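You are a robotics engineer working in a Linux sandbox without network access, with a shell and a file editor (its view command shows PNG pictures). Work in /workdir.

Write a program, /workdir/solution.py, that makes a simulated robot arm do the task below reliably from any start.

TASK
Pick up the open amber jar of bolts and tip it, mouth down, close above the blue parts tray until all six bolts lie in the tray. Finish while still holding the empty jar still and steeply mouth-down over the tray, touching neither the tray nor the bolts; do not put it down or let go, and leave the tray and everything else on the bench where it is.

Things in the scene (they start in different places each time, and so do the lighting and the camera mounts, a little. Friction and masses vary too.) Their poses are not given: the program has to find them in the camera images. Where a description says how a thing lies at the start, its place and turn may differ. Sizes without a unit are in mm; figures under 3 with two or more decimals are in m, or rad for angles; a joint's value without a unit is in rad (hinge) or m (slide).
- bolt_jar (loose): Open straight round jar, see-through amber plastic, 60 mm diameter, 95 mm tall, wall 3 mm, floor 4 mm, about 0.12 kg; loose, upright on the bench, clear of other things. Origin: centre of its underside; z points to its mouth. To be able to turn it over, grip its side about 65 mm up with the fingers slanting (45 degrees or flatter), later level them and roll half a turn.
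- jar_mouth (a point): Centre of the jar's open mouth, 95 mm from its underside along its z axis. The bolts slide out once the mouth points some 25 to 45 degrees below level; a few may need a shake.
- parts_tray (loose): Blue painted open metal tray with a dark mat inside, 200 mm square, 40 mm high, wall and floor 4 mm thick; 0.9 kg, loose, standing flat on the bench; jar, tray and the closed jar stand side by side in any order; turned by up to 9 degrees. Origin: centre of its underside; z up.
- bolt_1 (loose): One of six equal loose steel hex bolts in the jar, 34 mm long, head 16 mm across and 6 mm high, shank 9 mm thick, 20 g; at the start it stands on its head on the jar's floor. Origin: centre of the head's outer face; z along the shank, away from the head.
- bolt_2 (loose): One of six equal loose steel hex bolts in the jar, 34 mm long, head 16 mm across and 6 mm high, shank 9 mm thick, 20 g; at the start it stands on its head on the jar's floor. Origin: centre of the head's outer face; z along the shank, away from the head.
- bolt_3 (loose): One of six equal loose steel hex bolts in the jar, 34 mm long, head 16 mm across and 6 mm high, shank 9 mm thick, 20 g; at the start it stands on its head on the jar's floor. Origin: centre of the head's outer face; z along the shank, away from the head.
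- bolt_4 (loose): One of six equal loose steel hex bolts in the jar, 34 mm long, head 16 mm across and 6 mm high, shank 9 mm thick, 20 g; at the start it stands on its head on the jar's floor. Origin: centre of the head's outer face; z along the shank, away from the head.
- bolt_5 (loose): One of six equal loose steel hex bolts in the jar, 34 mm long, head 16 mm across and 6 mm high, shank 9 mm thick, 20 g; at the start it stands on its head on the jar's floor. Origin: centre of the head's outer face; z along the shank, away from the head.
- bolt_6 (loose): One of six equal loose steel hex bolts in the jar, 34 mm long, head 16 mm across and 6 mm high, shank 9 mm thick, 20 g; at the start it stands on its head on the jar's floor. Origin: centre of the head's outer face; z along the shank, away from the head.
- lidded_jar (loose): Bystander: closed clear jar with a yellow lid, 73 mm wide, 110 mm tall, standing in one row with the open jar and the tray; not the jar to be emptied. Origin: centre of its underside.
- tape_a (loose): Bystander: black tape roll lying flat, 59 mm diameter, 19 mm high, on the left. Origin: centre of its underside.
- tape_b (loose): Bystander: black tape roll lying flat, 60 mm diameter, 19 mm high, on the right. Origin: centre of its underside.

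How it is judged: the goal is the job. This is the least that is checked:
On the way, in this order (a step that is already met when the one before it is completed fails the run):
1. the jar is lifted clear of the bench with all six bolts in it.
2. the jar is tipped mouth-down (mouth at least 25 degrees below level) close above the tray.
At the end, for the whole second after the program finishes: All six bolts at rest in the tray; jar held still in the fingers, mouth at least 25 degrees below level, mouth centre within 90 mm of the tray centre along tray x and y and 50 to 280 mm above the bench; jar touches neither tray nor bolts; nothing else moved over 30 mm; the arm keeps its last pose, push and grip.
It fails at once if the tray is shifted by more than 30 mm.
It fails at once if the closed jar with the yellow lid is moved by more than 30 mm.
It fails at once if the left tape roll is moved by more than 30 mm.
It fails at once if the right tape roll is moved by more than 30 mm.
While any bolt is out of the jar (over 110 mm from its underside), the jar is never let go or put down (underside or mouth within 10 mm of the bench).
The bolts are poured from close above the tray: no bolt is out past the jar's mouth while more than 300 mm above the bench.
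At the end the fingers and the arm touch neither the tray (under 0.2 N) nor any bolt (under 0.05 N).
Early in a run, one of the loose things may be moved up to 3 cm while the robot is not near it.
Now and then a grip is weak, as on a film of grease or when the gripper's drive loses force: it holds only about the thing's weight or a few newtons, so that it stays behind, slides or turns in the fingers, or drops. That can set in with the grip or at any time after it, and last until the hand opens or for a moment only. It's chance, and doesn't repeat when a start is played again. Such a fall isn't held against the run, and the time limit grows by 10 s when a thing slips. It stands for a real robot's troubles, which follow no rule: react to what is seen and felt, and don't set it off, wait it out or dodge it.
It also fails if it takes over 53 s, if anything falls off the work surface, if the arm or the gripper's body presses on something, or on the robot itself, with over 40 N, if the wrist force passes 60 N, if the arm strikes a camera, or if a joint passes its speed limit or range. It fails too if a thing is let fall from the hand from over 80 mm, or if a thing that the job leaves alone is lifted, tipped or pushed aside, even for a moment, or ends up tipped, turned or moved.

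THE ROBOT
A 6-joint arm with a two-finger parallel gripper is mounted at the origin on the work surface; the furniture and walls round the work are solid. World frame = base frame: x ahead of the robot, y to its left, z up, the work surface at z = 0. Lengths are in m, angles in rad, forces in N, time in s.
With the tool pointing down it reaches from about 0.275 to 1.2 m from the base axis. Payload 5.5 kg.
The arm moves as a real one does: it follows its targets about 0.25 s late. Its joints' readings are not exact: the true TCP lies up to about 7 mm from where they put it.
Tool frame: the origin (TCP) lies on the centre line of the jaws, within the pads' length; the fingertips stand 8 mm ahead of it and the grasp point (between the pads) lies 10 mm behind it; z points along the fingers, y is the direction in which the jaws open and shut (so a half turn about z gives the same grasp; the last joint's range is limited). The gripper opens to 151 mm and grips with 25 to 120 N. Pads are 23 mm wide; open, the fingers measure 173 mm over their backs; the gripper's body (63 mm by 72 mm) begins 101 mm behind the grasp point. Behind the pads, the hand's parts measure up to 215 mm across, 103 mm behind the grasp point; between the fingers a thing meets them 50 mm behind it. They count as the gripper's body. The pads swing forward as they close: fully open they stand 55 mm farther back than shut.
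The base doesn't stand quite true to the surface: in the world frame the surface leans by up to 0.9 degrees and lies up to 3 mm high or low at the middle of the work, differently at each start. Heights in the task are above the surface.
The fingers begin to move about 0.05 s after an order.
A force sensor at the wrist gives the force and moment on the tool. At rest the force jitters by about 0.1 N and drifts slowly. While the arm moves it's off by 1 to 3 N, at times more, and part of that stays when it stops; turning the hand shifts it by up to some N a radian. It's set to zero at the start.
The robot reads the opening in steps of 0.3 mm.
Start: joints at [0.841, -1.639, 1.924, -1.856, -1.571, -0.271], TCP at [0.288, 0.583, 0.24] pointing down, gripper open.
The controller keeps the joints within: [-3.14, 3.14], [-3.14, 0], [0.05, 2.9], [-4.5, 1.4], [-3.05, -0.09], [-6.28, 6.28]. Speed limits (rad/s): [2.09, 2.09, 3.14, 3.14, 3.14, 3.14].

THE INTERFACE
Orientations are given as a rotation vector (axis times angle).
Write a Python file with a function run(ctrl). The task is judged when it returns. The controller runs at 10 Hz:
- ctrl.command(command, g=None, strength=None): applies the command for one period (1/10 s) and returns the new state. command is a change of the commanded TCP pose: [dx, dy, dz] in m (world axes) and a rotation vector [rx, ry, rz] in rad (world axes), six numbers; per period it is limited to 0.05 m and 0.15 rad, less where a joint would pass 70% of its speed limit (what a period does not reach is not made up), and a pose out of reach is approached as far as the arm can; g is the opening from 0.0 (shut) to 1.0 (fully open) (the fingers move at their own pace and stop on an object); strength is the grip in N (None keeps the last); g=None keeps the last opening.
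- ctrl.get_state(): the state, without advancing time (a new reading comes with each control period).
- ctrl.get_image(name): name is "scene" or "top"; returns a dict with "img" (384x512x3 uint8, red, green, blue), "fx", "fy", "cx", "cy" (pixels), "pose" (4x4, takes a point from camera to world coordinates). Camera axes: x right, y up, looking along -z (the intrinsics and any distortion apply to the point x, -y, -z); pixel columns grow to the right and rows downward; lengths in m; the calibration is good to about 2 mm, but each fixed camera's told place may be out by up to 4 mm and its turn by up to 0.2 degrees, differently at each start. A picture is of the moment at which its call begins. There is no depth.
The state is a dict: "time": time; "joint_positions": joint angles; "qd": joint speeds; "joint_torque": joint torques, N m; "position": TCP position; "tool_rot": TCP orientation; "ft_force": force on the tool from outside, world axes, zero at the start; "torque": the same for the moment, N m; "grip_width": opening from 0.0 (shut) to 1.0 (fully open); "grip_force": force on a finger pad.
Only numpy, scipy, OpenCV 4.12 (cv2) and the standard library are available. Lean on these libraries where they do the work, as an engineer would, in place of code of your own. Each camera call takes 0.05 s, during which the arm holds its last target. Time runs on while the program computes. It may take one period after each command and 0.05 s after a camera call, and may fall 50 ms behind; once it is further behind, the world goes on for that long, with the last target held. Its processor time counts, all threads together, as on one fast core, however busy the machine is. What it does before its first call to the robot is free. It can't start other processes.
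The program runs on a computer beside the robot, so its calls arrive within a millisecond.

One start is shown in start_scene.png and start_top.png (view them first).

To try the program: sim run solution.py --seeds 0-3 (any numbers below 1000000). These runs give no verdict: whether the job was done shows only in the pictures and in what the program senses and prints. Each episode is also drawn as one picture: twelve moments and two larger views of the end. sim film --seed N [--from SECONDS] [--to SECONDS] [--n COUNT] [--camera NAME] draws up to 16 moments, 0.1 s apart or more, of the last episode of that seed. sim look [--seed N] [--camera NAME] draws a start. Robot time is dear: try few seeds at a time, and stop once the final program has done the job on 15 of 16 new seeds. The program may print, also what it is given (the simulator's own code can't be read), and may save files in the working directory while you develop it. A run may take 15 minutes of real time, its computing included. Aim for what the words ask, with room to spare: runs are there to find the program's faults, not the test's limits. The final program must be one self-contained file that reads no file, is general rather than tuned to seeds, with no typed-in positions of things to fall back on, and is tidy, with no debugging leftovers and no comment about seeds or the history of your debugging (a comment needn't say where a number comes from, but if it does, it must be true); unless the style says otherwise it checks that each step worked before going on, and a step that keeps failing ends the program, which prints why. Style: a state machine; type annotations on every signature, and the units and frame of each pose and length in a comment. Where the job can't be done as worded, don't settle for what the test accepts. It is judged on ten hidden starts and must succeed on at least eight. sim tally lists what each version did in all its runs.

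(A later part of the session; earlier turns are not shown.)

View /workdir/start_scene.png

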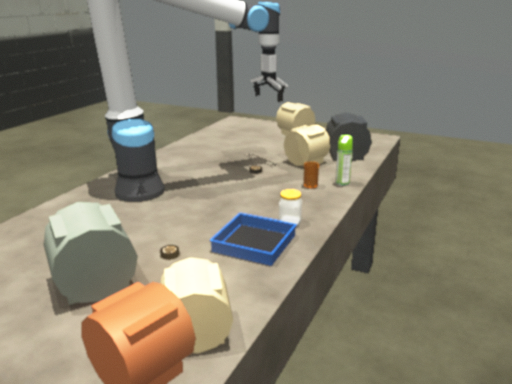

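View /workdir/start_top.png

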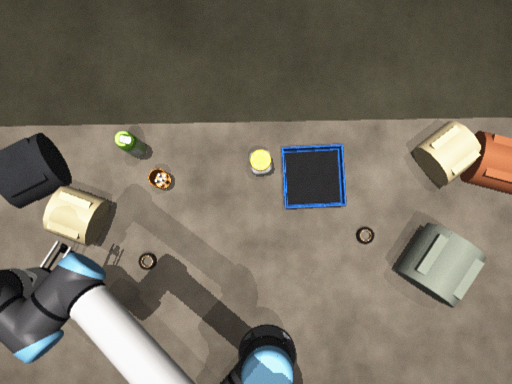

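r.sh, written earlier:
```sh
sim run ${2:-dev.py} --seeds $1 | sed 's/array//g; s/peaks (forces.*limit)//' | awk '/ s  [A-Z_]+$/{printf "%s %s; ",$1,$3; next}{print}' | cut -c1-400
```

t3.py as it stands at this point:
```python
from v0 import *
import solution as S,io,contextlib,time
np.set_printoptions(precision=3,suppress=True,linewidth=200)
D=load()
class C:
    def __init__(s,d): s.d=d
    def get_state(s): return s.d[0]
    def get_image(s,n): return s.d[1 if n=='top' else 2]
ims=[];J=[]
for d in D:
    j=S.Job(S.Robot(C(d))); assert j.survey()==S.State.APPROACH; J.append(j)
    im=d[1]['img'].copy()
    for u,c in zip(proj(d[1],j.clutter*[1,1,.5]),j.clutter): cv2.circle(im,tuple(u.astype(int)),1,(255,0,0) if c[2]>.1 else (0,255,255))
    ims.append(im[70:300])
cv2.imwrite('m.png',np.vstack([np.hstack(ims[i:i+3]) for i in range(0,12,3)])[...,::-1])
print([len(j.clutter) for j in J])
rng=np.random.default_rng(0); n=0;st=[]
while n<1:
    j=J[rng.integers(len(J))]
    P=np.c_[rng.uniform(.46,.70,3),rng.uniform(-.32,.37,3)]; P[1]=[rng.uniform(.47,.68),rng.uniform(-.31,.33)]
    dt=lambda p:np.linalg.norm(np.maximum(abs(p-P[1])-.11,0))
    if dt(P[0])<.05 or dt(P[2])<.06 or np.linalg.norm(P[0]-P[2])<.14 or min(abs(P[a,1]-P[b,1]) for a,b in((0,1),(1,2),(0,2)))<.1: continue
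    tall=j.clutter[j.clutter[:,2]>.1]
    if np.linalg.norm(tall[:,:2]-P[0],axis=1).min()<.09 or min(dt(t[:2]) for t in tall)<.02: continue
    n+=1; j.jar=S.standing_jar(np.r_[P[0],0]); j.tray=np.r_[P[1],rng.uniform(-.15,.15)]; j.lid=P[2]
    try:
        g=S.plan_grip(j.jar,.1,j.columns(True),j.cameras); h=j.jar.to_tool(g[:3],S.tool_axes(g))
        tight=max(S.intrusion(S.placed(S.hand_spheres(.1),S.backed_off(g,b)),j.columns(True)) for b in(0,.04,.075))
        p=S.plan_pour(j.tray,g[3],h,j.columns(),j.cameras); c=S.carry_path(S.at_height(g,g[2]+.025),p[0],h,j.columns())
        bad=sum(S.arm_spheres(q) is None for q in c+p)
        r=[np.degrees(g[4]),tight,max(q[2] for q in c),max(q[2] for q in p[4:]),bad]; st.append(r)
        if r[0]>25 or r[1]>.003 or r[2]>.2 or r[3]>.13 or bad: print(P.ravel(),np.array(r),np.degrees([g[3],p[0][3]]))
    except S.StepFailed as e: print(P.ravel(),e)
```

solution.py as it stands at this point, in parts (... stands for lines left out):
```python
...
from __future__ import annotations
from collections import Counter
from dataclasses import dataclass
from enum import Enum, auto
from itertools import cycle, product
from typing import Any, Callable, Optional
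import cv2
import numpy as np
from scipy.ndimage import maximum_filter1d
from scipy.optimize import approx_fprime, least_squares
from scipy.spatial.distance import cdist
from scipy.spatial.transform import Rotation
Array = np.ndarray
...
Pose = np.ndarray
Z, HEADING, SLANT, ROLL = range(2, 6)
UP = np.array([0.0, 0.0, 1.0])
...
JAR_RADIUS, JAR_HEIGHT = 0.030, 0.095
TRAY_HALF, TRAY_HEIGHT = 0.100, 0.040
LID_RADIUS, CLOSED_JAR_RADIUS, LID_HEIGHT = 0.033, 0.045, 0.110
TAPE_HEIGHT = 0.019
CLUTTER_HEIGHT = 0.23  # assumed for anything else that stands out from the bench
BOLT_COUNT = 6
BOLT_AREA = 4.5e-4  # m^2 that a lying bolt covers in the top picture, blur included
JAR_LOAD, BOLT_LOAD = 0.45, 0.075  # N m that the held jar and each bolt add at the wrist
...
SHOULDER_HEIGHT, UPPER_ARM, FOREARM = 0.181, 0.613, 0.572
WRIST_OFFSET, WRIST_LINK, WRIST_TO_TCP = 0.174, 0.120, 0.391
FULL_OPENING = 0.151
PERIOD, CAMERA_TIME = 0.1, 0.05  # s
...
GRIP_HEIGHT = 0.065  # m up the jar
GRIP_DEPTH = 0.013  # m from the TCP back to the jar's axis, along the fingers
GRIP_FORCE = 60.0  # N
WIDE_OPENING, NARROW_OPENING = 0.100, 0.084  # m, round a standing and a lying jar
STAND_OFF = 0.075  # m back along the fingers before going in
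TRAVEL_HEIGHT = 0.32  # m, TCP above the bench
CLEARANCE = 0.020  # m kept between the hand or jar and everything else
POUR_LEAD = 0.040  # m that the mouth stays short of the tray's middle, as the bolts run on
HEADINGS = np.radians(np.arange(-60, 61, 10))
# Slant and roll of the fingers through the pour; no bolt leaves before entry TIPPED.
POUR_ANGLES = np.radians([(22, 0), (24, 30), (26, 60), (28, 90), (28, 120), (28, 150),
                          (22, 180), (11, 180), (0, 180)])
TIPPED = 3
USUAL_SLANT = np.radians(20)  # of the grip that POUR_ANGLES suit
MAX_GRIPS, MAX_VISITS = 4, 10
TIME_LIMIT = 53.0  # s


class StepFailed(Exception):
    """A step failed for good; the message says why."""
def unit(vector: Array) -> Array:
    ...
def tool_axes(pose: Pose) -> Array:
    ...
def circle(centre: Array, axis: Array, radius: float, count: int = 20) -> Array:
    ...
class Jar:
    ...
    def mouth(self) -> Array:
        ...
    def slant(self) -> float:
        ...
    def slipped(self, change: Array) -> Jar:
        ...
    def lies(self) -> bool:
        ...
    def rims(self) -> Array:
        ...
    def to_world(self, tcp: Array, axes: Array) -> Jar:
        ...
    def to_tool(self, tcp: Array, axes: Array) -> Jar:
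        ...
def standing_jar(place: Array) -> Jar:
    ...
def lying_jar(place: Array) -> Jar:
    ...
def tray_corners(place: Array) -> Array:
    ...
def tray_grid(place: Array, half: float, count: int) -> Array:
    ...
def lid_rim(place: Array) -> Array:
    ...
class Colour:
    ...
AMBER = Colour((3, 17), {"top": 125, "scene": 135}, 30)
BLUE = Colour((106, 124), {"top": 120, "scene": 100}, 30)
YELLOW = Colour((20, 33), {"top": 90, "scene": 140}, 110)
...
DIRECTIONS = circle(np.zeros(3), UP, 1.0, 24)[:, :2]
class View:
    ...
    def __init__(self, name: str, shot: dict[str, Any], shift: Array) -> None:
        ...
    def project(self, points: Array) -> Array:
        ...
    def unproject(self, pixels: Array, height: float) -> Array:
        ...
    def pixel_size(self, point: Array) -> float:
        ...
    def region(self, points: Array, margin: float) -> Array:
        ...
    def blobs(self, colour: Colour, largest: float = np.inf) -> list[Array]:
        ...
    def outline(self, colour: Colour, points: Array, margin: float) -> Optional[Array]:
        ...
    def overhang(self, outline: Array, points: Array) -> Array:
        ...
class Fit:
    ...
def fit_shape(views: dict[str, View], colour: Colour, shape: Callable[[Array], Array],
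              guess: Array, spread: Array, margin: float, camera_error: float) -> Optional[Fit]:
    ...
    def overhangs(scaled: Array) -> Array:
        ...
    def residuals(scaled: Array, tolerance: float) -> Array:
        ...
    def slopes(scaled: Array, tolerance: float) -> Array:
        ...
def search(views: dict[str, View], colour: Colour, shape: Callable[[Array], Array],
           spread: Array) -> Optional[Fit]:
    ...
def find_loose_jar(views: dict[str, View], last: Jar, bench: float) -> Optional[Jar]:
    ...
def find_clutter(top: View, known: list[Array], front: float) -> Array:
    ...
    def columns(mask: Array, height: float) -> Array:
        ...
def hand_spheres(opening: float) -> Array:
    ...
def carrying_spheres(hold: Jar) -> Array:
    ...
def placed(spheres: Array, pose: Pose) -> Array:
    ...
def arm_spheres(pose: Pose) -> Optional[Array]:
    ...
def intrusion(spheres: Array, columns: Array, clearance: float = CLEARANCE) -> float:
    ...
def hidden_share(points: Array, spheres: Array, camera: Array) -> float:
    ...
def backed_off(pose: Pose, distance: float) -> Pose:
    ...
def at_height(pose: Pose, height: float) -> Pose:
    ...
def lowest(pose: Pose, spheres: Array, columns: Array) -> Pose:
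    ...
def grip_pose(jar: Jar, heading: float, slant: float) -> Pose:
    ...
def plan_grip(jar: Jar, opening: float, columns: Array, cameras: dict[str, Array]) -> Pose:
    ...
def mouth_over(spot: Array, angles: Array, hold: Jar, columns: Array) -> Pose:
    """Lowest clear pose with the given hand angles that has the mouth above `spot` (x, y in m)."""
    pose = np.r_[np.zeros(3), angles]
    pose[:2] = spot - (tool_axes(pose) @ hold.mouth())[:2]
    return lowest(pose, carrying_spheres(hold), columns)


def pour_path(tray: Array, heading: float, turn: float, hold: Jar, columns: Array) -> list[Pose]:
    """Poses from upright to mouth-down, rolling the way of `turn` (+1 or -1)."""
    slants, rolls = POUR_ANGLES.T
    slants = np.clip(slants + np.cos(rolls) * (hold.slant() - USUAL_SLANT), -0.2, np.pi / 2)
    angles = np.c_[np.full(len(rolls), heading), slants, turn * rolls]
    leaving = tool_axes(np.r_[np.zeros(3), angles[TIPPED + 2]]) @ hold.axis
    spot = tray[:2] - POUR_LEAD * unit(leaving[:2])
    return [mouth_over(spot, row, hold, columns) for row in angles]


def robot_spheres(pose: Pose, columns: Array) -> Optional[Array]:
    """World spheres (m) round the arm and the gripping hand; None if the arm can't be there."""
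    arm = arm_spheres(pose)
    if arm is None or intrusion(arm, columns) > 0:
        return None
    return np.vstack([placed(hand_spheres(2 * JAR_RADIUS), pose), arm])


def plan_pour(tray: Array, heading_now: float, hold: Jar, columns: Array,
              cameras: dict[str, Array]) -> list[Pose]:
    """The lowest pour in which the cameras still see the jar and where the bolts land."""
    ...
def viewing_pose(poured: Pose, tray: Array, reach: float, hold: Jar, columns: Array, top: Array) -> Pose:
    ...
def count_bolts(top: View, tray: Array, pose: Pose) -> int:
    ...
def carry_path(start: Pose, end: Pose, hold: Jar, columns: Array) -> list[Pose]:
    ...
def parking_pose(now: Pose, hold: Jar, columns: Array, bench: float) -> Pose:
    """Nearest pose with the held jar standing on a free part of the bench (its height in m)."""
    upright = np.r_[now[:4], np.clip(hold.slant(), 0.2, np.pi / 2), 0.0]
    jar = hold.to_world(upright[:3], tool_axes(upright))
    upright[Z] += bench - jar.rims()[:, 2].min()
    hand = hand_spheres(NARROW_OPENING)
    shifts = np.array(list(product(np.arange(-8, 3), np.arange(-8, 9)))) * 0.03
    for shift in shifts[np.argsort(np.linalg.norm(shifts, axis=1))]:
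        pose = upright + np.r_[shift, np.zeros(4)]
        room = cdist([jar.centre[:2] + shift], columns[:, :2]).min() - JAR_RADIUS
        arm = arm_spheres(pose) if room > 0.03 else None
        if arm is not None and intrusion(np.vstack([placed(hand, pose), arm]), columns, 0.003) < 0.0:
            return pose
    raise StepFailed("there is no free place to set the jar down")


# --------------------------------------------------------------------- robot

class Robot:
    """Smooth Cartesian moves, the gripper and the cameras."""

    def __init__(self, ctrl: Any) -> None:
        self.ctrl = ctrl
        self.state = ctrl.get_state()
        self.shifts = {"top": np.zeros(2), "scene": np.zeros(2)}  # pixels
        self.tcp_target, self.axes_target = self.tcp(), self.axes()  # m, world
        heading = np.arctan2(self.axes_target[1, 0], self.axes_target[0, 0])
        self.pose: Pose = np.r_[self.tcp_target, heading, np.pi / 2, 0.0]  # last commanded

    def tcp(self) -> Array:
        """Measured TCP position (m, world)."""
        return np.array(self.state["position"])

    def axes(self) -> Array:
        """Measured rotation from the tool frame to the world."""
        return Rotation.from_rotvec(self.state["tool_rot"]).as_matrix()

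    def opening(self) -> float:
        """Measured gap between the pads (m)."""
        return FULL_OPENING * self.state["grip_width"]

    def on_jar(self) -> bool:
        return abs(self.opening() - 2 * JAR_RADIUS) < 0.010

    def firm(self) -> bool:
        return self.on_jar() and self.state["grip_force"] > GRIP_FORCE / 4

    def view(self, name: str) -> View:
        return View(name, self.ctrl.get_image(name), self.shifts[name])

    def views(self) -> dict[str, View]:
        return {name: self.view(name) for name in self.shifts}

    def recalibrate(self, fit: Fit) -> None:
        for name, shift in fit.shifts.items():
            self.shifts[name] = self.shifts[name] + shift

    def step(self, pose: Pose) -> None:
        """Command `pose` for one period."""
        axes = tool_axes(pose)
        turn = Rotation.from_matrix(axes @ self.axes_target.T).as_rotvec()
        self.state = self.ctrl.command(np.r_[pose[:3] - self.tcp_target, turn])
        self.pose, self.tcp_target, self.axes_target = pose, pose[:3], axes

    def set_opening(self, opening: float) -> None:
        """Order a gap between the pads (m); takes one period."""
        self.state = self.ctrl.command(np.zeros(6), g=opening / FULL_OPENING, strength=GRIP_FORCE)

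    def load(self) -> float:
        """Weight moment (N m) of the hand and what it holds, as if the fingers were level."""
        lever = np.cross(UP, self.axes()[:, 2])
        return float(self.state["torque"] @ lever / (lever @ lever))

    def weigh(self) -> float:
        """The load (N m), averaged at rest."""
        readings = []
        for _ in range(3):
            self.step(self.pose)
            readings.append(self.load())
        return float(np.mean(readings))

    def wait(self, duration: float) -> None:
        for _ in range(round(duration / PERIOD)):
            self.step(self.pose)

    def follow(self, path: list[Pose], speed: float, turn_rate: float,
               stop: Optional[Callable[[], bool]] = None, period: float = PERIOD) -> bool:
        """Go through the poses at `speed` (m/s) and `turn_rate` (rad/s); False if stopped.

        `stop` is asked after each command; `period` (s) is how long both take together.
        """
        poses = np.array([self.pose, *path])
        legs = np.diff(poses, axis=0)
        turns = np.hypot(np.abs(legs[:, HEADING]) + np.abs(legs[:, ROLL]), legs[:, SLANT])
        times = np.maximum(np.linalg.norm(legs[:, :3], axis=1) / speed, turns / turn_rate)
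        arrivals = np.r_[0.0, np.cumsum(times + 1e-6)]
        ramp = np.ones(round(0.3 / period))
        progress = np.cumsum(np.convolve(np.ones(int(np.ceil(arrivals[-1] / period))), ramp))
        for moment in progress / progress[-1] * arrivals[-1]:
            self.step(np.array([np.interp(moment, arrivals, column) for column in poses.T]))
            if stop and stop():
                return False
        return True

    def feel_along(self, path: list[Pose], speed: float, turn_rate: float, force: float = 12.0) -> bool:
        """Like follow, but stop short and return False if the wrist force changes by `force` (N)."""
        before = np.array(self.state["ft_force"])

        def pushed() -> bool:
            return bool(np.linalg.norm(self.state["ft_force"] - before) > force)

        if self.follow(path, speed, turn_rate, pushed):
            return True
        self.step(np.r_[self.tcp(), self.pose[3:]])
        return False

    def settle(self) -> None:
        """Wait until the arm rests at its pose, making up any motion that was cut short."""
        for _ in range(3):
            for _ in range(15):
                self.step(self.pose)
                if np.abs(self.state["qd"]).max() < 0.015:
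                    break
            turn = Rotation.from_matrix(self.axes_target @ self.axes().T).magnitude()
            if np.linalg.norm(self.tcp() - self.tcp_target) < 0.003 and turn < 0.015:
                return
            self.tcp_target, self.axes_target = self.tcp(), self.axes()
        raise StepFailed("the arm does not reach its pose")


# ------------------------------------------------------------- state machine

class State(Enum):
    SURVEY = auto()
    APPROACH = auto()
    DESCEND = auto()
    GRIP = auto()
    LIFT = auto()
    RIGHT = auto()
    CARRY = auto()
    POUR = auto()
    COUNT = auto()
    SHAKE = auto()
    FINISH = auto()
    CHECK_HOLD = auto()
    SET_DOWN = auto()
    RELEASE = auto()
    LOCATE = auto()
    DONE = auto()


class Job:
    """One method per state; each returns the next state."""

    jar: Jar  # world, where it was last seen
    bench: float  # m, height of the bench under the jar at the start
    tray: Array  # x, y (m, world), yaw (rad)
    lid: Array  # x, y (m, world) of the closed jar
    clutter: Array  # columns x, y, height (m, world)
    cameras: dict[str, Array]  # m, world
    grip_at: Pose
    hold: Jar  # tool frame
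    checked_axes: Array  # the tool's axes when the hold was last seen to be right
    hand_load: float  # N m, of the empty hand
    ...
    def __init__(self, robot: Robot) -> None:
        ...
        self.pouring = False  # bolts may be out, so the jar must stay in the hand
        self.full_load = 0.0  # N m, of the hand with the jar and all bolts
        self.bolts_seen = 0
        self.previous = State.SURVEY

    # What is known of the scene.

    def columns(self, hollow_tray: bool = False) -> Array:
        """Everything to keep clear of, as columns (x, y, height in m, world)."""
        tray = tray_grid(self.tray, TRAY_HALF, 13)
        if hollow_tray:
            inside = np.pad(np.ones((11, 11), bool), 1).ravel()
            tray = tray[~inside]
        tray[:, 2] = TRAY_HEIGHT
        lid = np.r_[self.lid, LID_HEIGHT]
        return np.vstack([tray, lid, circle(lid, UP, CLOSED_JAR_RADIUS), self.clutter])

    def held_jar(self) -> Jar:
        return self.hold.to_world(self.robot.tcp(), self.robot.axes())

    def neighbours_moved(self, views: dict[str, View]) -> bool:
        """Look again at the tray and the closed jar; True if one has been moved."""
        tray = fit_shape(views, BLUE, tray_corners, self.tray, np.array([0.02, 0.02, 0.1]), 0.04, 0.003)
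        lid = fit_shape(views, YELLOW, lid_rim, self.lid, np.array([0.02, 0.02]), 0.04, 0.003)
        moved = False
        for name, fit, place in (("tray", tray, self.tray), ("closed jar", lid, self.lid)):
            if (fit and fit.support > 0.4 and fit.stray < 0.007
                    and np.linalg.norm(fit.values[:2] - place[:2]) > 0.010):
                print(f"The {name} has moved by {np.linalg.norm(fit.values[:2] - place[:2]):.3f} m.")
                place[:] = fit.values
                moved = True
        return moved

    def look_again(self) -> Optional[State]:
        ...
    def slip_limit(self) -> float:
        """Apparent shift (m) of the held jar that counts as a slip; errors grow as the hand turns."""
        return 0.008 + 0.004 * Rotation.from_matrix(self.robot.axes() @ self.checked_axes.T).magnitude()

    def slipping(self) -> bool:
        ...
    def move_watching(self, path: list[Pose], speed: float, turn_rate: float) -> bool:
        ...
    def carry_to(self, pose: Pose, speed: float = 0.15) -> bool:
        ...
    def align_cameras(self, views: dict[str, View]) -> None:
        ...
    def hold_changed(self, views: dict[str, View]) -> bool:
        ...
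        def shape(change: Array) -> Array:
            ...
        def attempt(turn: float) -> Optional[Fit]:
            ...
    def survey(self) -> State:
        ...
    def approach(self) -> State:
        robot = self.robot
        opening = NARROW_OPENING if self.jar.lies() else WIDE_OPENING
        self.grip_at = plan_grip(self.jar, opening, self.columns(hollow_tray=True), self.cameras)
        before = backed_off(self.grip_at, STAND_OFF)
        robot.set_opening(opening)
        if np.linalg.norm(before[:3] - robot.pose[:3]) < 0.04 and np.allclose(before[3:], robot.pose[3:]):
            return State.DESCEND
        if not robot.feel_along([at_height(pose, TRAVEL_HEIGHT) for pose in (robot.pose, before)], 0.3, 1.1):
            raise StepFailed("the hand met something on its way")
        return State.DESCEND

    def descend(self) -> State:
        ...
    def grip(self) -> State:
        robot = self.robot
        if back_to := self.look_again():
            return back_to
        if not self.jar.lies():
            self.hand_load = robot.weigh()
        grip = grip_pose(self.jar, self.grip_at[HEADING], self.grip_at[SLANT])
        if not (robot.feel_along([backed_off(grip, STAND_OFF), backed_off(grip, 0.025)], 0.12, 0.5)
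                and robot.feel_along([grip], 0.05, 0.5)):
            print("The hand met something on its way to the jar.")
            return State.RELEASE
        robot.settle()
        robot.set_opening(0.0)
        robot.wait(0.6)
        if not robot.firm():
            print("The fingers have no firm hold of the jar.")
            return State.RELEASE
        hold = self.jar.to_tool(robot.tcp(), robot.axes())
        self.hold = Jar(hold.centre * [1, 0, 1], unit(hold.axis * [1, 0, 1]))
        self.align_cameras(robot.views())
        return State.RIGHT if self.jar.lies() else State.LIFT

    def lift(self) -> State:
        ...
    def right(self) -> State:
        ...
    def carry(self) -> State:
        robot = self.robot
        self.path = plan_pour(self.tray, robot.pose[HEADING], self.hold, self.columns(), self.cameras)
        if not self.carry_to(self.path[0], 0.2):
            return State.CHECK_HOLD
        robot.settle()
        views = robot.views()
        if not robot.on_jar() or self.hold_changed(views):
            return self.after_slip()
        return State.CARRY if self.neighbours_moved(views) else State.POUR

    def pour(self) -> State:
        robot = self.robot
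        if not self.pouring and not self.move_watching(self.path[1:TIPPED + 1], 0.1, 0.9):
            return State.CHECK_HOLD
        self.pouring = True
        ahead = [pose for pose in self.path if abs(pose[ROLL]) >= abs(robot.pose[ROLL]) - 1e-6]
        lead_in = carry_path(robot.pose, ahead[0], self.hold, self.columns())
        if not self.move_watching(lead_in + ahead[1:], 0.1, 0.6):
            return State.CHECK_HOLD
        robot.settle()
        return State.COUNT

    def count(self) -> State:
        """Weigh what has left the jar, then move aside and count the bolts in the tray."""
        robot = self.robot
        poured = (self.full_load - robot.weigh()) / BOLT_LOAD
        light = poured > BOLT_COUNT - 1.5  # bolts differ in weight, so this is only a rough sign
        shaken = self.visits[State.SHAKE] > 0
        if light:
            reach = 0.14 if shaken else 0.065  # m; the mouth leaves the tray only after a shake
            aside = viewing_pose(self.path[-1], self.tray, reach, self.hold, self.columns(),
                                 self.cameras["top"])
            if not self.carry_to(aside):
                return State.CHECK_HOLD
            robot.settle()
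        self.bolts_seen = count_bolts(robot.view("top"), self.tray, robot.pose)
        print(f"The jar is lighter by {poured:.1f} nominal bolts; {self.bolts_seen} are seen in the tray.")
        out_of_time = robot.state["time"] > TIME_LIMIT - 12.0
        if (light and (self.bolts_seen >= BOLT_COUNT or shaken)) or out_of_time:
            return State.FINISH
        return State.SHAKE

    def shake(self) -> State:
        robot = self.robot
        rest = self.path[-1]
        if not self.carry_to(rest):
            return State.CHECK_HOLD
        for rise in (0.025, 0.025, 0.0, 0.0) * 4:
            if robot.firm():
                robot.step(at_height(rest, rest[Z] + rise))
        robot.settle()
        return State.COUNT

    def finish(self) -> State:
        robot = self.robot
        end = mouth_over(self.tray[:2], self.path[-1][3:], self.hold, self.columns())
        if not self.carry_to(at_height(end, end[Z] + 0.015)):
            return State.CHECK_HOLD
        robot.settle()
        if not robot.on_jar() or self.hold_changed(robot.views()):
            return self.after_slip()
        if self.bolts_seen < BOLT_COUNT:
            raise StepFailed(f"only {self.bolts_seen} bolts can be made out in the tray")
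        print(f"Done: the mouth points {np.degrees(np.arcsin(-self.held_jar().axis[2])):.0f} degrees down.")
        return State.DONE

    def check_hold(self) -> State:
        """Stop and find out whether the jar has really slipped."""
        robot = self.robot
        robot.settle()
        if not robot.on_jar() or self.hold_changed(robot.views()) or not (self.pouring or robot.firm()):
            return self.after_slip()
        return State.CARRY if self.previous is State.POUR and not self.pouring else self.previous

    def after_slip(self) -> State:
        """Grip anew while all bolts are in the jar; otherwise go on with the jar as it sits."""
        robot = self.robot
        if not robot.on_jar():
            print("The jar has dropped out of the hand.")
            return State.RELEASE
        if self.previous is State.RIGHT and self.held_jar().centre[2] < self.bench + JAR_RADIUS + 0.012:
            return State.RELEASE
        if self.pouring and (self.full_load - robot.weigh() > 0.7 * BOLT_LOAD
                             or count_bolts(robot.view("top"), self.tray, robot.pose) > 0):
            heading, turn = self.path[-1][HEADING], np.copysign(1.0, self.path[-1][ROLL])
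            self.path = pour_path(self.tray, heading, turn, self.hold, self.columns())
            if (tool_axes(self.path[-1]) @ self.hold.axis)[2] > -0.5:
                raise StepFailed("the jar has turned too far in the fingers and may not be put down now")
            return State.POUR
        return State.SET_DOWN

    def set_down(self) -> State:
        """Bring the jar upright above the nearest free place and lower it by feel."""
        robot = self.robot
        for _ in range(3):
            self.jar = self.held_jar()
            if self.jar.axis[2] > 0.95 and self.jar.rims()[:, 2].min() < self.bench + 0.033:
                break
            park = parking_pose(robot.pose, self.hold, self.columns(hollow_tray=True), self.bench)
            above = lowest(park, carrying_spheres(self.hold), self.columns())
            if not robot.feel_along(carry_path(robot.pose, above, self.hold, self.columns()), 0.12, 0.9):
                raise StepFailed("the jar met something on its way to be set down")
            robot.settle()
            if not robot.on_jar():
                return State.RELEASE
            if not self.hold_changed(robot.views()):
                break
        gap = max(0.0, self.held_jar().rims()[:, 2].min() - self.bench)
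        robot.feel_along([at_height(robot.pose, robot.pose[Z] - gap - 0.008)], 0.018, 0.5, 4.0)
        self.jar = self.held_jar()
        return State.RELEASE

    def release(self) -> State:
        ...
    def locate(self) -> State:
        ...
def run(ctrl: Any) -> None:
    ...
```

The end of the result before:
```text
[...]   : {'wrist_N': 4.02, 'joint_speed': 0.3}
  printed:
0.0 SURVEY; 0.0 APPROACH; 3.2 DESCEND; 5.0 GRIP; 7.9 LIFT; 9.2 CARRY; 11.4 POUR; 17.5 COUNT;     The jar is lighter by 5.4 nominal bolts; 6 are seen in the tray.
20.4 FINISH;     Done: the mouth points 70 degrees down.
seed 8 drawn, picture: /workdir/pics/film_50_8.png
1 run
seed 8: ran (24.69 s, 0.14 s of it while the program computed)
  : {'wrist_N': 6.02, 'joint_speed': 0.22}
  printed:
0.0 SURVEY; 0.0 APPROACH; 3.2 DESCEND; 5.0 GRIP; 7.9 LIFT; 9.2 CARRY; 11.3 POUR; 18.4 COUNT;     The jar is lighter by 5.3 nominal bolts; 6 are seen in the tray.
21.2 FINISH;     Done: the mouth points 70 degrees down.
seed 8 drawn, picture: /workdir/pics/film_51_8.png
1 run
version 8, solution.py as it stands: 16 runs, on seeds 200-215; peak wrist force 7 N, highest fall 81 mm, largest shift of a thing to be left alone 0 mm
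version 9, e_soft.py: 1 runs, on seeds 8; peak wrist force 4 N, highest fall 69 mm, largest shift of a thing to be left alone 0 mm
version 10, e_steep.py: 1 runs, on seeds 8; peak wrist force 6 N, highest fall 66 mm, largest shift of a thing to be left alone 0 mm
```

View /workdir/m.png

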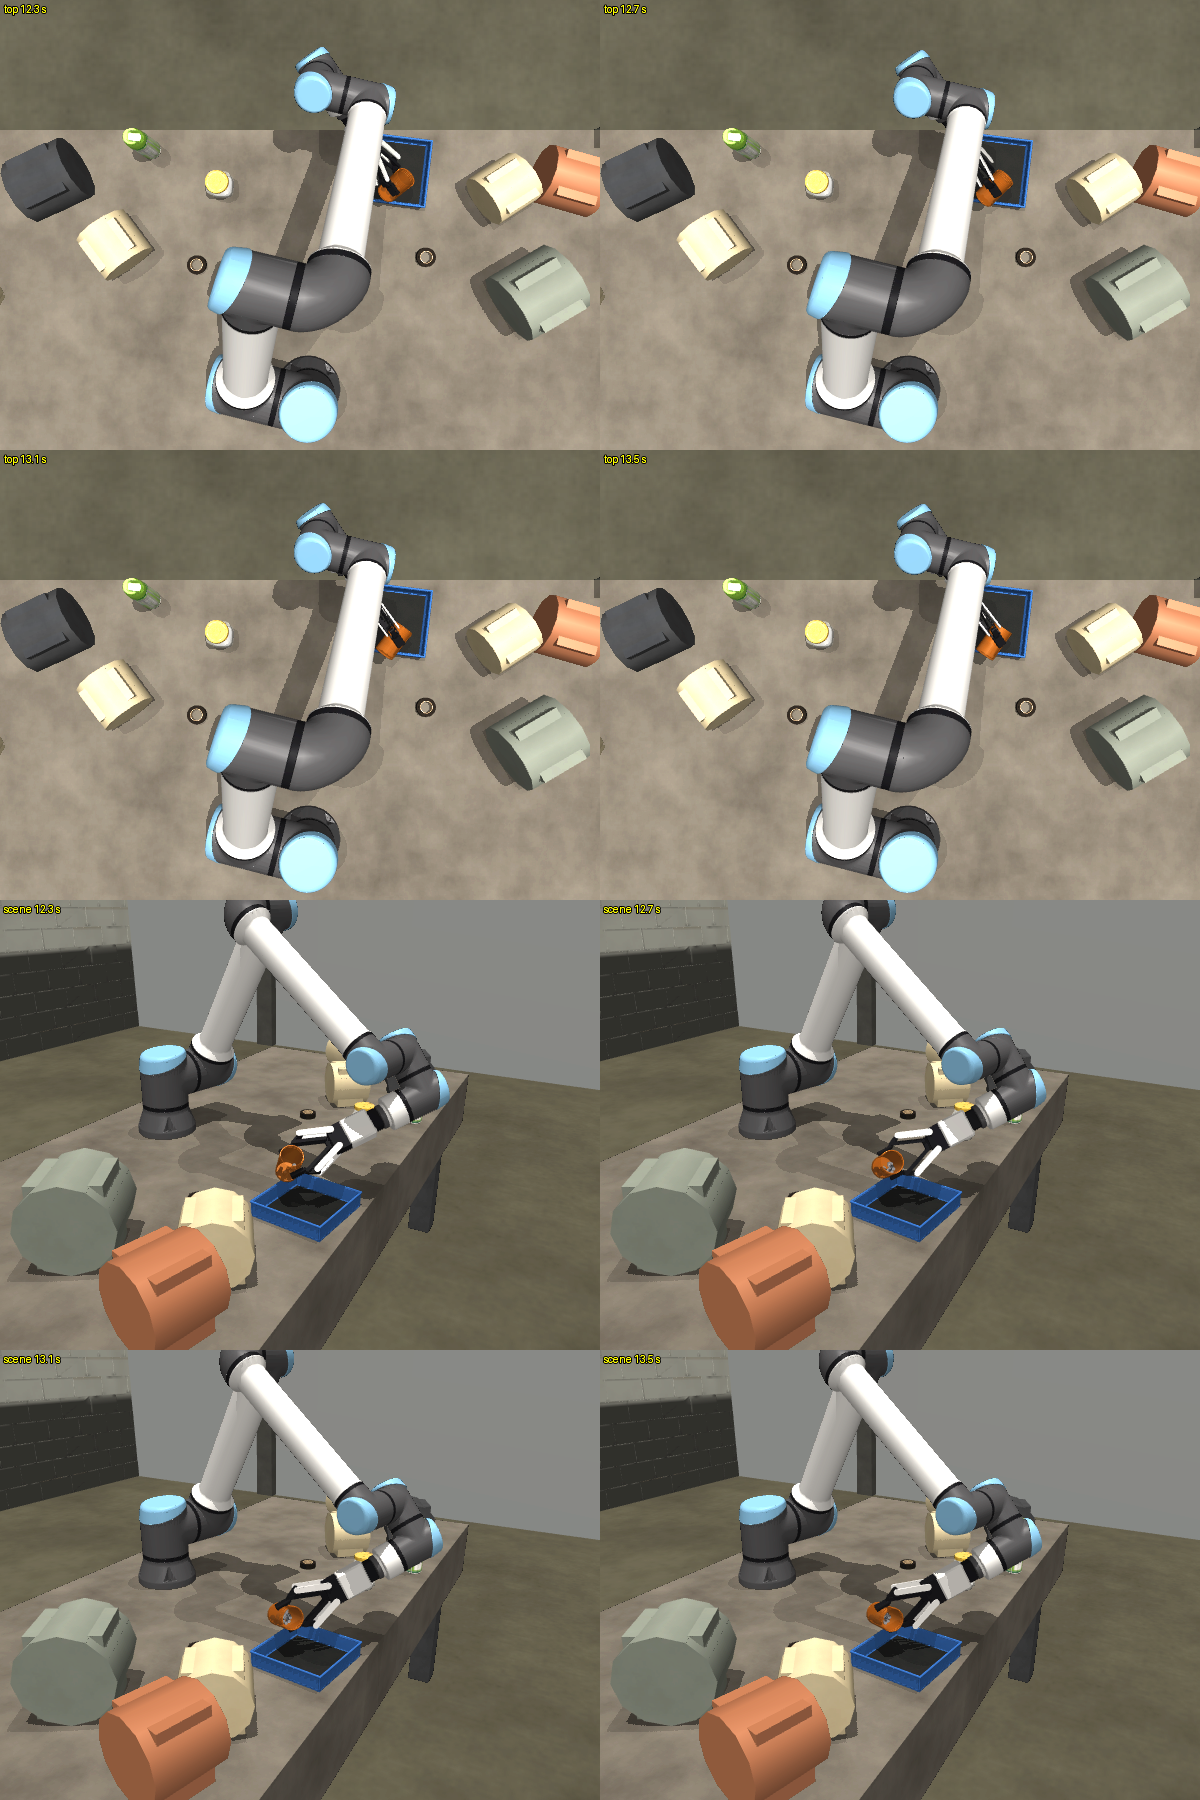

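```bash
cd /workdir; python3 - <<'E'
s=open('solution.py').read()
def rep(a,b):
    global s
    assert a in s,a
    s=s.replace(a,b,1)
def cut(a,b,new):
    global s
    i=s.index(a); j=s.index(b,i); s=s[:i]+new+s[j:]
cut("POUR_ANGLES = ","USUAL_SLANT",'''POUR_ANGLES = np.radians([(22, 0), (24, 30), (26, 60), (28, 90), (28, 105), (28, 120), (28, 135),
                          (28, 150), (25, 165), (22, 180), (13, 180), (5, 180)])
TIPPED, LEAVING = 3, 7
END_STEEPNESS = np.radians(70)  # of the mouth below level
''')
rep("no bolt leaves before entry TIPPED.","bolts leave after entry TIPPED, about entry LEAVING.")
rep("POUR_LEAD = ","BOLT_LAYER = 0.022  # m above the bench that poured bolts are taken to fill\nPOUR_LEAD = ")
cut("def pour_path","def robot_spheres",'''def pour_path(tray: Array, heading: float, turn: float, hold: Jar, columns: Array) -> list[Pose]:
    """Poses from upright to mouth-down, rolling the way of `turn` (+1 or -1).

    The jar is tipped above the tray's rim; then its lip sinks to just above the bolts.
    """
    slants, rolls = POUR_ANGLES.T
    slants = np.clip(slants + np.cos(rolls) * (hold.slant() - USUAL_SLANT), slants.min(), np.pi / 2)
    angles = np.c_[np.full(len(rolls), heading), slants, turn * rolls]
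    leaving = tool_axes(np.r_[np.zeros(3), angles[LEAVING]]) @ hold.axis
    spot = tray[:2] - POUR_LEAD * unit(leaving[:2])
    path = np.array([mouth_over(spot, row, hold, columns) for row in angles])
    path[:TIPPED + 1, Z] += TRAY_HEIGHT - BOLT_LAYER
    return list(path)


''')
cut("    def columns(self","        lid = np.r_[self.lid",'''    def columns(self, tray_fill: float = TRAY_HEIGHT) -> Array:
        """Everything to keep clear of, as columns, with the tray filled to `tray_fill` (m)."""
        tray = tray_grid(self.tray, TRAY_HALF, 13)
        tray[:, 2] = np.pad(np.full((11, 11), tray_fill), 1, constant_values=TRAY_HEIGHT).ravel()
''')
rep("np.vstack([tray, lid, circle(","np.vstack([tray[tray[:, 2] > 0], lid, circle(")
s=s.replace("self.columns(hollow_tray=True)","self.columns(tray_fill=0.0)")
rep("        self.path = plan_pour(self.tray, robot.pose[HEADING], self.hold, self.columns(), self.cameras)",
"        columns = self.columns(BOLT_LAYER)\n        self.path = plan_pour(self.tray, robot.pose[HEADING], self.hold, columns, self.cameras)")
rep("pour_path(self.tray, heading, turn, self.hold, self.columns())","pour_path(self.tray, heading, turn, self.hold, self.columns(BOLT_LAYER))")
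cut("    def pour(self)","    def count(",'''    def pour(self) -> State:
        """Roll on from wherever the hand is: briskly until the jar is level, then gently."""
        robot = self.robot
        ahead = [pose for pose in self.path if abs(pose[ROLL]) >= abs(robot.pose[ROLL]) - 1e-6]
        ahead[:1] = carry_path(robot.pose, ahead[0], self.hold, self.columns(BOLT_LAYER))
        tipping = [pose for pose in ahead if abs(pose[ROLL]) <= POUR_ANGLES[TIPPED, 1] + 1e-6]
        if tipping and not self.move_watching(tipping, 0.1, 0.9):
            return State.CHECK_HOLD
        self.pouring = True
        if not self.move_watching(ahead[len(tipping):], 0.1, 0.6):
            return State.CHECK_HOLD
        robot.settle()
        return State.COUNT

''')
cut("    def shake(self)","        for rise in",'''    def shake(self) -> State:
        """Shake at the pouring slant first, then with the mouth steeper."""
        robot = self.robot
        rest = self.end_pose() if self.visits[State.SHAKE] > 1 else self.path[-1]
        if not np.allclose(robot.pose, rest):
            rest = lowest(rest, carrying_spheres(self.hold), self.columns())
            if not self.carry_to(rest):
                return State.CHECK_HOLD
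''')
rep('''        end = mouth_over(self.tray[:2], self.path[-1][3:], self.hold, self.columns())
        if not self.carry_to(at_height(end, end[Z] + 0.015)):
''','''        if not self.carry_to(self.end_pose()):
''')
rep('''    def neighbours_moved(''','''    def end_pose(self) -> Pose:
        """The jar steeply mouth-down over the tray's middle, well clear of the bolts."""
        pose = self.path[-1].copy()
        lacking = END_STEEPNESS + np.arcsin((tool_axes(pose) @ self.hold.axis)[2])
        pose[SLANT] = max(pose[SLANT] - max(lacking, 0.0), -0.2)
        pose = mouth_over(self.tray[:2], pose[3:], self.hold, self.columns())
        return at_height(pose, pose[Z] + 0.015)

    def neighbours_moved(''')
rep("        return State.CARRY if self.previous is State.POUR and not self.pouring else self.previous\n","        self.slip_allowance += 0.003  # a false alarm: the pictures are less exact than assumed\n        return self.previous\n")
rep("        return 0.008 + 0.004 * Rotation.from_matrix(self.robot.axes() @ self.checked_axes.T).magnitude()","        turned = Rotation.from_matrix(self.robot.axes() @ self.checked_axes.T).magnitude()\n        return self.slip_allowance + 0.005 * turned")
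rep("    hand_load: float","    slip_allowance: float  # m\n    hand_load: float")
rep("        self.align_cameras(robot.views())\n        return State.RIGHT","        self.align_cameras(robot.views())\n        self.slip_allowance = 0.008\n        return State.RIGHT")
open('solution.py','w').write(s)
t=open('t3.py').read().replace("n<1:","n<120:").replace("j.columns(True)","j.columns(0.)").replace("h,j.columns(),j.cameras)","h,j.columns(S.BOLT_LAYER),j.cameras)")
t=t.replace("bad]; st","bad,max(S.intrusion(S.placed(S.carrying_spheres(h),q),j.columns(S.BOLT_LAYER),.014) for a,b in zip(c+p,(c+p)[1:]) for q in np.linspace(a,b,4))]; st").replace("max(q[2] for q in p[4:])","max(h.to_world(q[:3],S.tool_axes(q)).rims()[:,2].min() for q in p[5:10])")
t=t.replace("r[0]>25 or r[1]>.003 or r[2]>.2 or r[3]>.13 or bad","r[3]>.055 or bad or r[5]>0")+"print(np.percentile(st,[0,50,90,100],axis=0)); print(np.array(p))"
open('t3.py','w').write(t)
E
OMP_NUM_THREADS=1 python3 t3.py; awk 'length>110{print FNR": "length}' solution.py
```

```text
[133, 110, 125, 144, 221, 100, 187, 134, 113, 115, 124, 112, 128, 118]
[ 0.532 -0.234  0.599 -0.064  0.467  0.127] [30.    -0.006  0.119  0.064  0.    -0.006] [60. 60.]
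[ 0.554  0.11   0.635 -0.157  0.515  0.255] [20.    -0.026  0.121  0.057  0.    -0.006] [-40.  40.]
[ 0.482  0.144  0.547 -0.242  0.532  0.33 ] [20.    -0.026  0.121  0.061  0.    -0.006] [-40.  50.]
[ 0.595  0.293  0.531  0.065  0.518 -0.234] [20.    -0.007  0.121  0.062  0.    -0.006] [-40. -50.]
[ 0.525  0.032  0.536 -0.193  0.672  0.366] [20.    -0.026  0.121  0.057  0.    -0.006] [40. 40.]
[ 0.481 -0.316  0.594 -0.105  0.597  0.355] [20.    -0.002  0.121  0.061  0.    -0.006] [40. 60.]
[ 0.644 -0.269  0.603  0.008  0.491  0.28 ] [20.    -0.026  0.121  0.061  0.    -0.006] [30. 60.]
[ 0.684  0.299  0.619  0.054  0.658 -0.292] [20.    -0.026  0.121  0.061  0.    -0.006] [-20.  50.]
[ 0.542  0.084  0.485 -0.299  0.657 -0.143] [20.    -0.026  0.121  0.059  0.    -0.006] [40. 40.]
[ 0.598 -0.053  0.658 -0.279  0.685  0.285] [20.    -0.026  0.121  0.061  0.    -0.006] [40. 40.]
[ 0.496  0.274  0.502 -0.166  0.637  0.032] [20.    -0.026  0.13   0.059  0.    -0.005] [-30. -20.]
[ 0.697  0.22   0.606 -0.182  0.504  0.07 ] [20.    -0.026  0.121  0.062  0.    -0.006] [-30.  50.]
[ 0.681 -0.258  0.511 -0.121  0.655  0.215] [20.    -0.003  0.121  0.059  0.    -0.006] [30. 40.]
[ 0.629  0.255  0.475  0.111  0.652 -0.152] [20.    -0.026  0.121  0.055  0.    -0.005] [  0. -10.]
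[ 0.553  0.167  0.608 -0.301  0.527 -0.016] [20.    -0.026  0.19   0.061  0.    -0.005] [-40.  40.]
[ 0.495 -0.046  0.512 -0.256  0.659  0.193] [20.    -0.026  0.121  0.061  0.    -0.006] [30. 40.]
[ 0.583 -0.052  0.499  0.207  0.502 -0.31 ] [20.    -0.026  0.121  0.055  0.    -0.006] [40.  0.]
[ 0.575  0.225  0.641 -0.094  0.638 -0.295] [20.    -0.026  0.121  0.062  0.    -0.006] [-30.  60.]
[ 0.676 -0.294  0.621  0.283  0.698  0.012] [20.    -0.026  0.19   0.057  0.    -0.006] [ 30. -30.]
[ 0.645  0.168  0.653 -0.132  0.479  0.297] [20.    -0.026  0.121  0.061  0.    -0.006] [50. 60.]
[ 0.673  0.307  0.633 -0.104  0.472 -0.29 ] [20.    -0.026  0.121  0.061  0.    -0.006] [-30.  50.]
[ 0.696 -0.074  0.587 -0.294  0.678  0.184] [20.    -0.026  0.121  0.061  0.    -0.006] [40. 40.]
[ 0.534  0.042  0.514 -0.256  0.547  0.335] [20.    -0.026  0.121  0.061  0.    -0.006] [40. 50.]
[ 0.549  0.263  0.544 -0.24   0.539  0.087] [20.    -0.026  0.191  0.062  0.    -0.006] [-30.  50.]
[ 0.656  0.293  0.493 -0.144  0.543  0.076] [20.    -0.026  0.191  0.057  0.    -0.006] [-20.  40.]
[ 0.539  0.34   0.532 -0.116  0.587  0.193] [40.     0.042  0.186  0.066  0.    -0.005] [10. 40.]
[ 0.516  0.175  0.472 -0.271  0.489 -0.012] [20.    -0.026  0.19   0.058  0.    -0.005] [-40.  40.]
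[ 0.473 -0.088  0.588 -0.258  0.514  0.349] [20.    -0.002  0.121  0.062  0.    -0.006] [60. 50.]
[ 0.613  0.347  0.561 -0.142  0.464  0.044] [20.    -0.026  0.175  0.057  0.    -0.006] [-20.  40.]
[ 0.697  0.171  0.478  0.315  0.566 -0.304] [20.    -0.026  0.121  0.055  0.    -0.005] [ 50. -30.]
[ 0.695 -0.16   0.476 -0.281  0.621  0.004] [20.    -0.026  0.121  0.057  0.    -0.006] [40. 30.]
[ 0.481 -0.202  0.531  0.002  0.535  0.238] [20.    -0.015  0.121  0.061  0.    -0.006] [-10.  50.]
[ 0.604  0.223  0.51  -0.253  0.699 -0.134] [20.    -0.026  0.121  0.061  0.    -0.006] [-40.  50.]
[ 0.559  0.259  0.575 -0.012  0.603 -0.235] [20.    -0.026  0.121  0.061  0.    -0.006] [-30.  60.]
[ 0.684 -0.065  0.622 -0.266  0.673  0.257] [20.    -0.026  0.121  0.057  0.    -0.006] [40. 40.]
[ 0.47   0.298  0.547 -0.096  0.552  0.139] [20.    -0.026  0.19   0.061  0.    -0.006] [ 0. 50.]
[ 0.494 -0.219  0.66   0.085  0.517  0.317] [20.    -0.026  0.121  0.061  0.    -0.006] [40. 50.]
[ 0.482  0.332  0.473 -0.222  0.491  0.125] [20.    -0.026  0.19   0.061  0.    -0.006] [-30.  50.]
[ 0.519  0.166  0.665 -0.047  0.589  0.32 ] [20.    -0.009  0.121  0.061  0.    -0.006] [-40.  50.]
[ 0.527  0.142  0.62  -0.195  0.633  0.001] [20.    -0.026  0.188  0.058  0.    -0.006] [40. 40.]
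[ 0.492 -0.224  0.662  0.244  0.655  0.018] [20.    -0.026  0.187  0.061  0.    -0.006] [ 30. -30.]
[ 0.658 -0.132  0.485  0.064  0.557  0.32 ] [20.    -0.026  0.121  0.06   0.    -0.006] [40. 40.]
[ 0.656 -0.025  0.582  0.141  0.498 -0.29 ] [20.    -0.007  0.121  0.061  0.    -0.006] [-60. -50.]
[ 0.495 -0.239  0.557  0.001  0.649  0.221] [20.    -0.013  0.121  0.061  0.    -0.006] [40. 50.]
[ 0.494 -0.273  0.67  -0.095  0.692  0.347] [20.    -0.004  0.121  0.061  0.    -0.006] [30. 60.]
[ 0.529  0.364  0.596  0.174  0.644 -0.318] [30.    -0.006  0.119  0.061  0.    -0.005] [-60. -20.]
[ 0.57   0.248  0.492 -0.249  0.693  0.125] [20.    -0.026  0.129  0.061  0.    -0.006] [20. 40.]
[ 0.597  0.099  0.494 -0.102  0.661  0.345] [20.    -0.009  0.121  0.061  0.    -0.006] [50. 60.]
[ 0.518  0.356  0.522 -0.302  0.541 -0.091] [20.    -0.026  0.19   0.061  0.    -0.005] [-20.  40.]
[ 0.657  0.088  0.496 -0.051  0.53   0.273] [20.    -0.026  0.121  0.062  0.    -0.006] [40. 50.]
[ 0.497 -0.15   0.55   0.017  0.692  0.262] [30.     0.001  0.119  0.06   0.    -0.005] [ 40. -10.]
[ 0.496  0.35   0.513 -0.288  0.593  0.174] [20.    -0.026  0.136  0.059  0.    -0.006] [-10.  40.]
[ 0.682  0.028  0.663 -0.145  0.546  0.221] [20.     0.     0.121  0.062  0.    -0.006] [50. 60.]
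[ 0.567 -0.277  0.523 -0.05   0.537  0.229] [20.    -0.01   0.121  0.061  0.    -0.006] [40. 50.]
[ 0.63  -0.232  0.548 -0.056  0.587  0.132] [20.     0.001  0.121  0.055  0.    -0.005] [-40. -10.]
[ 0.699 -0.073  0.477 -0.29   0.469  0.053] [20.    -0.026  0.121  0.06   0.    -0.006] [40. 40.]
[ 0.504  0.226  0.476 -0.186  0.486  0.074] [20.    -0.026  0.191  0.061  0.    -0.005] [ 0. 50.]
[ 0.468  0.057  0.481 -0.187  0.542  0.34 ] [20.    -0.026  0.121  0.061  0.    -0.006] [40. 50.]
[ 0.69   0.338  0.565 -0.201  0.619  0.079] [20.    -0.026  0.19   0.057  0.    -0.006] [-20.  40.]
[ 0.486  0.157  0.47  -0.249  0.635  0.332] [20.    -0.026  0.12   0.061  0.    -0.006] [-40.  40.]
[ 0.488  0.061  0.651 -0.309  0.543  0.222] [20.    -0.026  0.121  0.06   0.    -0.006] [-50.  40.]
[ 0.48  -0.161  0.565  0.081  0.687 -0.267] [20.    -0.013  0.121  0.057  0.    -0.006] [40. 40.]
[ 0.583  0.131  0.646 -0.064  0.627 -0.295] [20.    -0.026  0.121  0.062  0.    -0.006] [40. 60.]
[ 0.69  -0.043  0.527 -0.285  0.688  0.166] [20.    -0.026  0.121  0.061  0.    -0.006] [40. 40.]
[ 0.601  0.068  0.642 -0.303  0.628  0.351] [20.    -0.026  0.121  0.061  0.    -0.006] [40. 40.]
[ 0.615 -0.247  0.593 -0.044  0.469  0.346] [20.     0.001  0.121  0.062  0.    -0.006] [50. 50.]
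[ 0.472 -0.233  0.486  0.085  0.591  0.327] [20.    -0.026  0.121  0.061  0.    -0.006] [40. 40.]
[ 0.508  0.347  0.62  -0.166  0.596  0.028] [20.    -0.026  0.19   0.062  0.    -0.006] [-30.  50.]
[ 0.57   0.316  0.653  0.083  0.463 -0.217] [20.    -0.015  0.121  0.061  0.    -0.006] [-30.  50.]
[ 0.576 -0.05   0.6    0.245  0.496 -0.184] [20.    -0.026  0.121  0.055  0.    -0.006] [40.  0.]
[ 0.55   0.239  0.673 -0.092  0.685 -0.272] [20.    -0.026  0.121  0.062  0.    -0.006] [-40.  60.]
[ 0.656 -0.057  0.569 -0.249  0.623  0.368] [20.    -0.026  0.121  0.061  0.    -0.006] [40. 50.]
[ 0.662  0.23   0.637 -0.275  0.553  0.004] [20.    -0.026  0.187  0.062  0.    -0.006] [-30.  50.]
[ 0.49   0.091  0.575 -0.119  0.694 -0.318] [20.    -0.026  0.121  0.062  0.    -0.006] [40. 50.]
[ 0.664  0.257  0.482 -0.126  0.497  0.131] [20.    -0.026  0.186  0.061  0.    -0.006] [-30.  50.]
[ 0.465 -0.241  0.516  0.051  0.647  0.221] [20.    -0.026  0.121  0.061  0.    -0.006] [40. 60.]
[ 0.561  0.289  0.624  0.017  0.614 -0.242] [20.    -0.026  0.121  0.061  0.    -0.006] [-30.  50.]
[ 0.518  0.138  0.515  0.301  0.53  -0.013] [40.    -0.002  0.117  0.065  0.    -0.005] [ 50. -30.]
[ 0.66   0.044  0.583 -0.125  0.675  0.31 ] [20.    -0.026  0.121  0.062  0.    -0.006] [60. 60.]
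[ 0.577  0.363  0.603 -0.202  0.59   0.032] [20.    -0.026  0.191  0.061  0.    -0.006] [-30.  50.]
[ 0.583  0.361  0.499 -0.1    0.473  0.135] [20.    -0.026  0.19   0.061  0.    -0.006] [-30.  50.]
[ 0.507 -0.311  0.558  0.007  0.467  0.296] [20.    -0.026  0.121  0.061  0.    -0.006] [40. 50.]
[ 0.535 -0.267  0.595 -0.054  0.584  0.182] [20.    -0.001  0.121  0.061  0.    -0.006] [40. 50.]
[ 0.618  0.304  0.615  0.006  0.686 -0.214] [20.    -0.026  0.121  0.061  0.    -0.006] [-30.  60.]
[ 0.534 -0.281  0.584 -0.083  0.682  0.287] [20.    -0.002  0.121  0.061  0.    -0.006] [-10.  50.]
[ 0.484 -0.275  0.47  -0.108  0.499  0.194] [30.     0.     0.119  0.063  0.    -0.006] [30. 50.]
[ 0.567  0.236  0.577 -0.255  0.692  0.048] [20.    -0.026  0.131  0.057  0.    -0.006] [-20.  40.]
[ 0.671 -0.223  0.551 -0.     0.602  0.182] [20.    -0.026  0.121  0.061  0.    -0.006] [40. 40.]
[ 0.683  0.245  0.675 -0.05   0.521  0.13 ] [20.    -0.026  0.121  0.062  0.    -0.006] [-30.  50.]
[ 0.528  0.342  0.611  0.165  0.611 -0.178] [30.    -0.006  0.119  0.062  0.    -0.006] [-60. -60.]
[ 0.579  0.117  0.583 -0.092  0.661  0.339] [20.    -0.026  0.121  0.061  0.    -0.006] [40. 60.]
[ 0.67   0.155  0.513 -0.062  0.594  0.34 ] [20.    -0.026  0.121  0.062  0.    -0.006] [-40.  50.]
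[ 0.522  0.258  0.529 -0.255  0.474  0.122] [20.    -0.026  0.19   0.057  0.    -0.005] [-10.  40.]
[ 0.593 -0.205  0.481  0.019  0.657  0.266] [20.    -0.015  0.121  0.061  0.    -0.006] [40. 60.]
[ 0.692 -0.219  0.482 -0.045  0.546  0.213] [20.    -0.026  0.121  0.057  0.    -0.006] [40. 40.]
[[20.    -0.026  0.117  0.053  0.    -0.006]
 [20.    -0.026  0.121  0.061  0.    -0.006]
 [20.    -0.003  0.19   0.062  0.    -0.005]
 [40.     0.042  0.191  0.066  0.    -0.005]]
[[ 0.433 -0.056  0.121  0.698  0.384 -0.   ]
 [ 0.424 -0.046  0.127  0.698  0.419 -0.524]
 [ 0.415 -0.04   0.129  0.698  0.454 -1.047]
 [ 0.408 -0.041  0.109  0.698  0.489 -1.571]
 [ 0.406 -0.044  0.086  0.698  0.489 -1.833]
 [ 0.405 -0.048  0.087  0.698  0.489 -2.094]
 [ 0.406 -0.053  0.088  0.698  0.489 -2.356]
 [ 0.408 -0.059  0.084  0.698  0.489 -2.618]
 [ 0.412 -0.064  0.079  0.698  0.436 -2.88 ]
 [ 0.417 -0.07   0.077  0.698  0.384 -3.142]
 [ 0.42  -0.068  0.079  0.698  0.227 -3.142]
 [ 0.422 -0.066  0.093  0.698  0.087 -3.142]]
```

```bash
cd /workdir; cat > t4.py <<'E'
exec(open('t3.py').read().split('rng=')[0].replace('for d in D:','for d in D[:12]:'))
for top in (28,34,38):
    S.POUR_ANGLES=np.radians([(22,0),(24,30),((24+top)/2,60),(top,90),(top,105),(top,120),(top,135),(top-1,150),((top+22)/2,165),(22,180),(13,180),(5,180)])
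    L=[]
    for j in J:
        g=S.plan_grip(j.jar,.1,j.columns(0.),j.cameras); h=j.jar.to_tool(g[:3],S.tool_axes(g))
        p=S.plan_pour(j.tray,g[3],h,j.columns(S.BOLT_LAYER),j.cameras); W=[h.to_world(q[:3],S.tool_axes(q)) for q in p[4:]]
        L.append([w.rims()[:,2].min()*1000 for w in W])
    print(top,'down',np.degrees(np.arcsin([-w.axis[2] for w in W])).round(),'lip',np.median(L,0).round(),np.max(L,0).round())
E
OMP_NUM_THREADS=1 python3 t4.py
```

```text
[133, 110, 125, 144, 221, 100, 187, 134, 113, 115, 124, 112]
28 down [ 3. 15. 25. 35. 43. 48. 57. 65.] lip [63. 54. 48. 45. 40. 40. 41. 56.] [65. 62. 65. 51. 42. 42. 42. 57.]
34 down [ 1. 11. 21. 30. 40. 48. 57. 65.] lip [60. 56. 50. 45. 41. 41. 41. 55.] [60. 61. 58. 52. 43. 42. 42. 57.]
38 down [-1.  9. 18. 26. 38. 48. 57. 65.] lip [58. 52. 45. 44. 41. 41. 41. 55.] [59. 61. 58. 67. 44. 42. 42. 56.]
```

```bash
cd /workdir; python3 - <<'E'
s=open('solution.py').read()
a="""[(22, 0), (24, 30), (26, 60), (28, 90), (28, 105), (28, 120), (28, 135),
                          (28, 150), (25, 165), (22, 180), (13, 180), (5, 180)]"""
assert a in s
s=s.replace(a,"""[(22, 0), (24, 30), (29, 60), (34, 90), (34, 105), (34, 120), (34, 135),
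                          (33, 150), (28, 165), (22, 180), (13, 180), (5, 180)]""")
open('solution.py','w').write(s)
E
sh r.sh 213 solution.py > o1 & sh r.sh 300-302 solution.py; wait; cat o1; sim tally | tail -1
```

```text
seed 300: ran (29.93 s, 0.13 s of it while the program computed)
  : {'wrist_N': 4.72, 'joint_speed': 0.28}
  printed:
0.0 SURVEY; 0.0 APPROACH; 3.5 DESCEND; 5.3 GRIP; 8.2 LIFT; 9.5 CARRY; 12.9 POUR; 19.5 COUNT;     The jar is lighter by 5.7 nominal bolts; 5 are seen in the tray.
21.2 SHAKE; 24.1 COUNT;     The jar is lighter by 5.6 nominal bolts; 6 are seen in the tray.
26.3 FINISH;     Done: the mouth points 70 degrees down.
seed 301: ran (22.86 s, 0.21 s of it while the program computed)
  : {'wrist_N': 4.51, 'joint_speed': 0.29}
  printed:
0.0 SURVEY; 0.0 APPROACH; 3.1 DESCEND; 5.0 GRIP; 7.8 LIFT; 9.2 CARRY; 11.8 POUR; 18.4 COUNT;     The jar is lighter by 5.3 nominal bolts; 6 are seen in the tray.
19.9 FINISH;     Done: the mouth points 70 degrees down.
seed 302: ran (24.42 s, 0.12 s of it while the program computed)
  : {'wrist_N': 5.19, 'joint_speed': 0.34}
  printed:
0.0 SURVEY; 0.0 APPROACH; 2.7 DESCEND; 4.5 GRIP; 7.4 LIFT; 8.7 CARRY; 13.2 POUR; 19.8 COUNT;     The jar is lighter by 6.3 nominal bolts; 6 are seen in the tray.
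21.4 FINISH;     Done: the mouth points 70 degrees down.
seed 300 drawn, picture: /workdir/pics/film_55_300.png
seed 301 drawn, picture: /workdir/pics/film_55_301.png
seed 302 drawn, picture: /workdir/pics/film_55_302.png
3 run
seed 213: ran (28.34 s, 0.14 s of it while the program computed)
  : {'wrist_N': 5.61, 'joint_speed': 0.34}
  printed:
0.0 SURVEY; 0.0 APPROACH; 3.1 DESCEND; 4.9 GRIP; 7.8 LIFT; 9.1 CARRY; 11.3 POUR; 18.0 COUNT;     The jar is lighter by 6.0 nominal bolts; 5 are seen in the tray.
19.6 SHAKE; 22.5 COUNT;     The jar is lighter by 5.9 nominal bolts; 6 are seen in the tray.
24.7 FINISH;     Done: the mouth points 70 degrees down.
seed 213 drawn, picture: /workdir/pics/film_52_213.png
1 run
version 11, solution.py as it stands: 4 runs, on seeds 213,300-302; peak wrist force 6 N, highest fall 47 mm, largest shift of a thing to be left alone 0 mm
```

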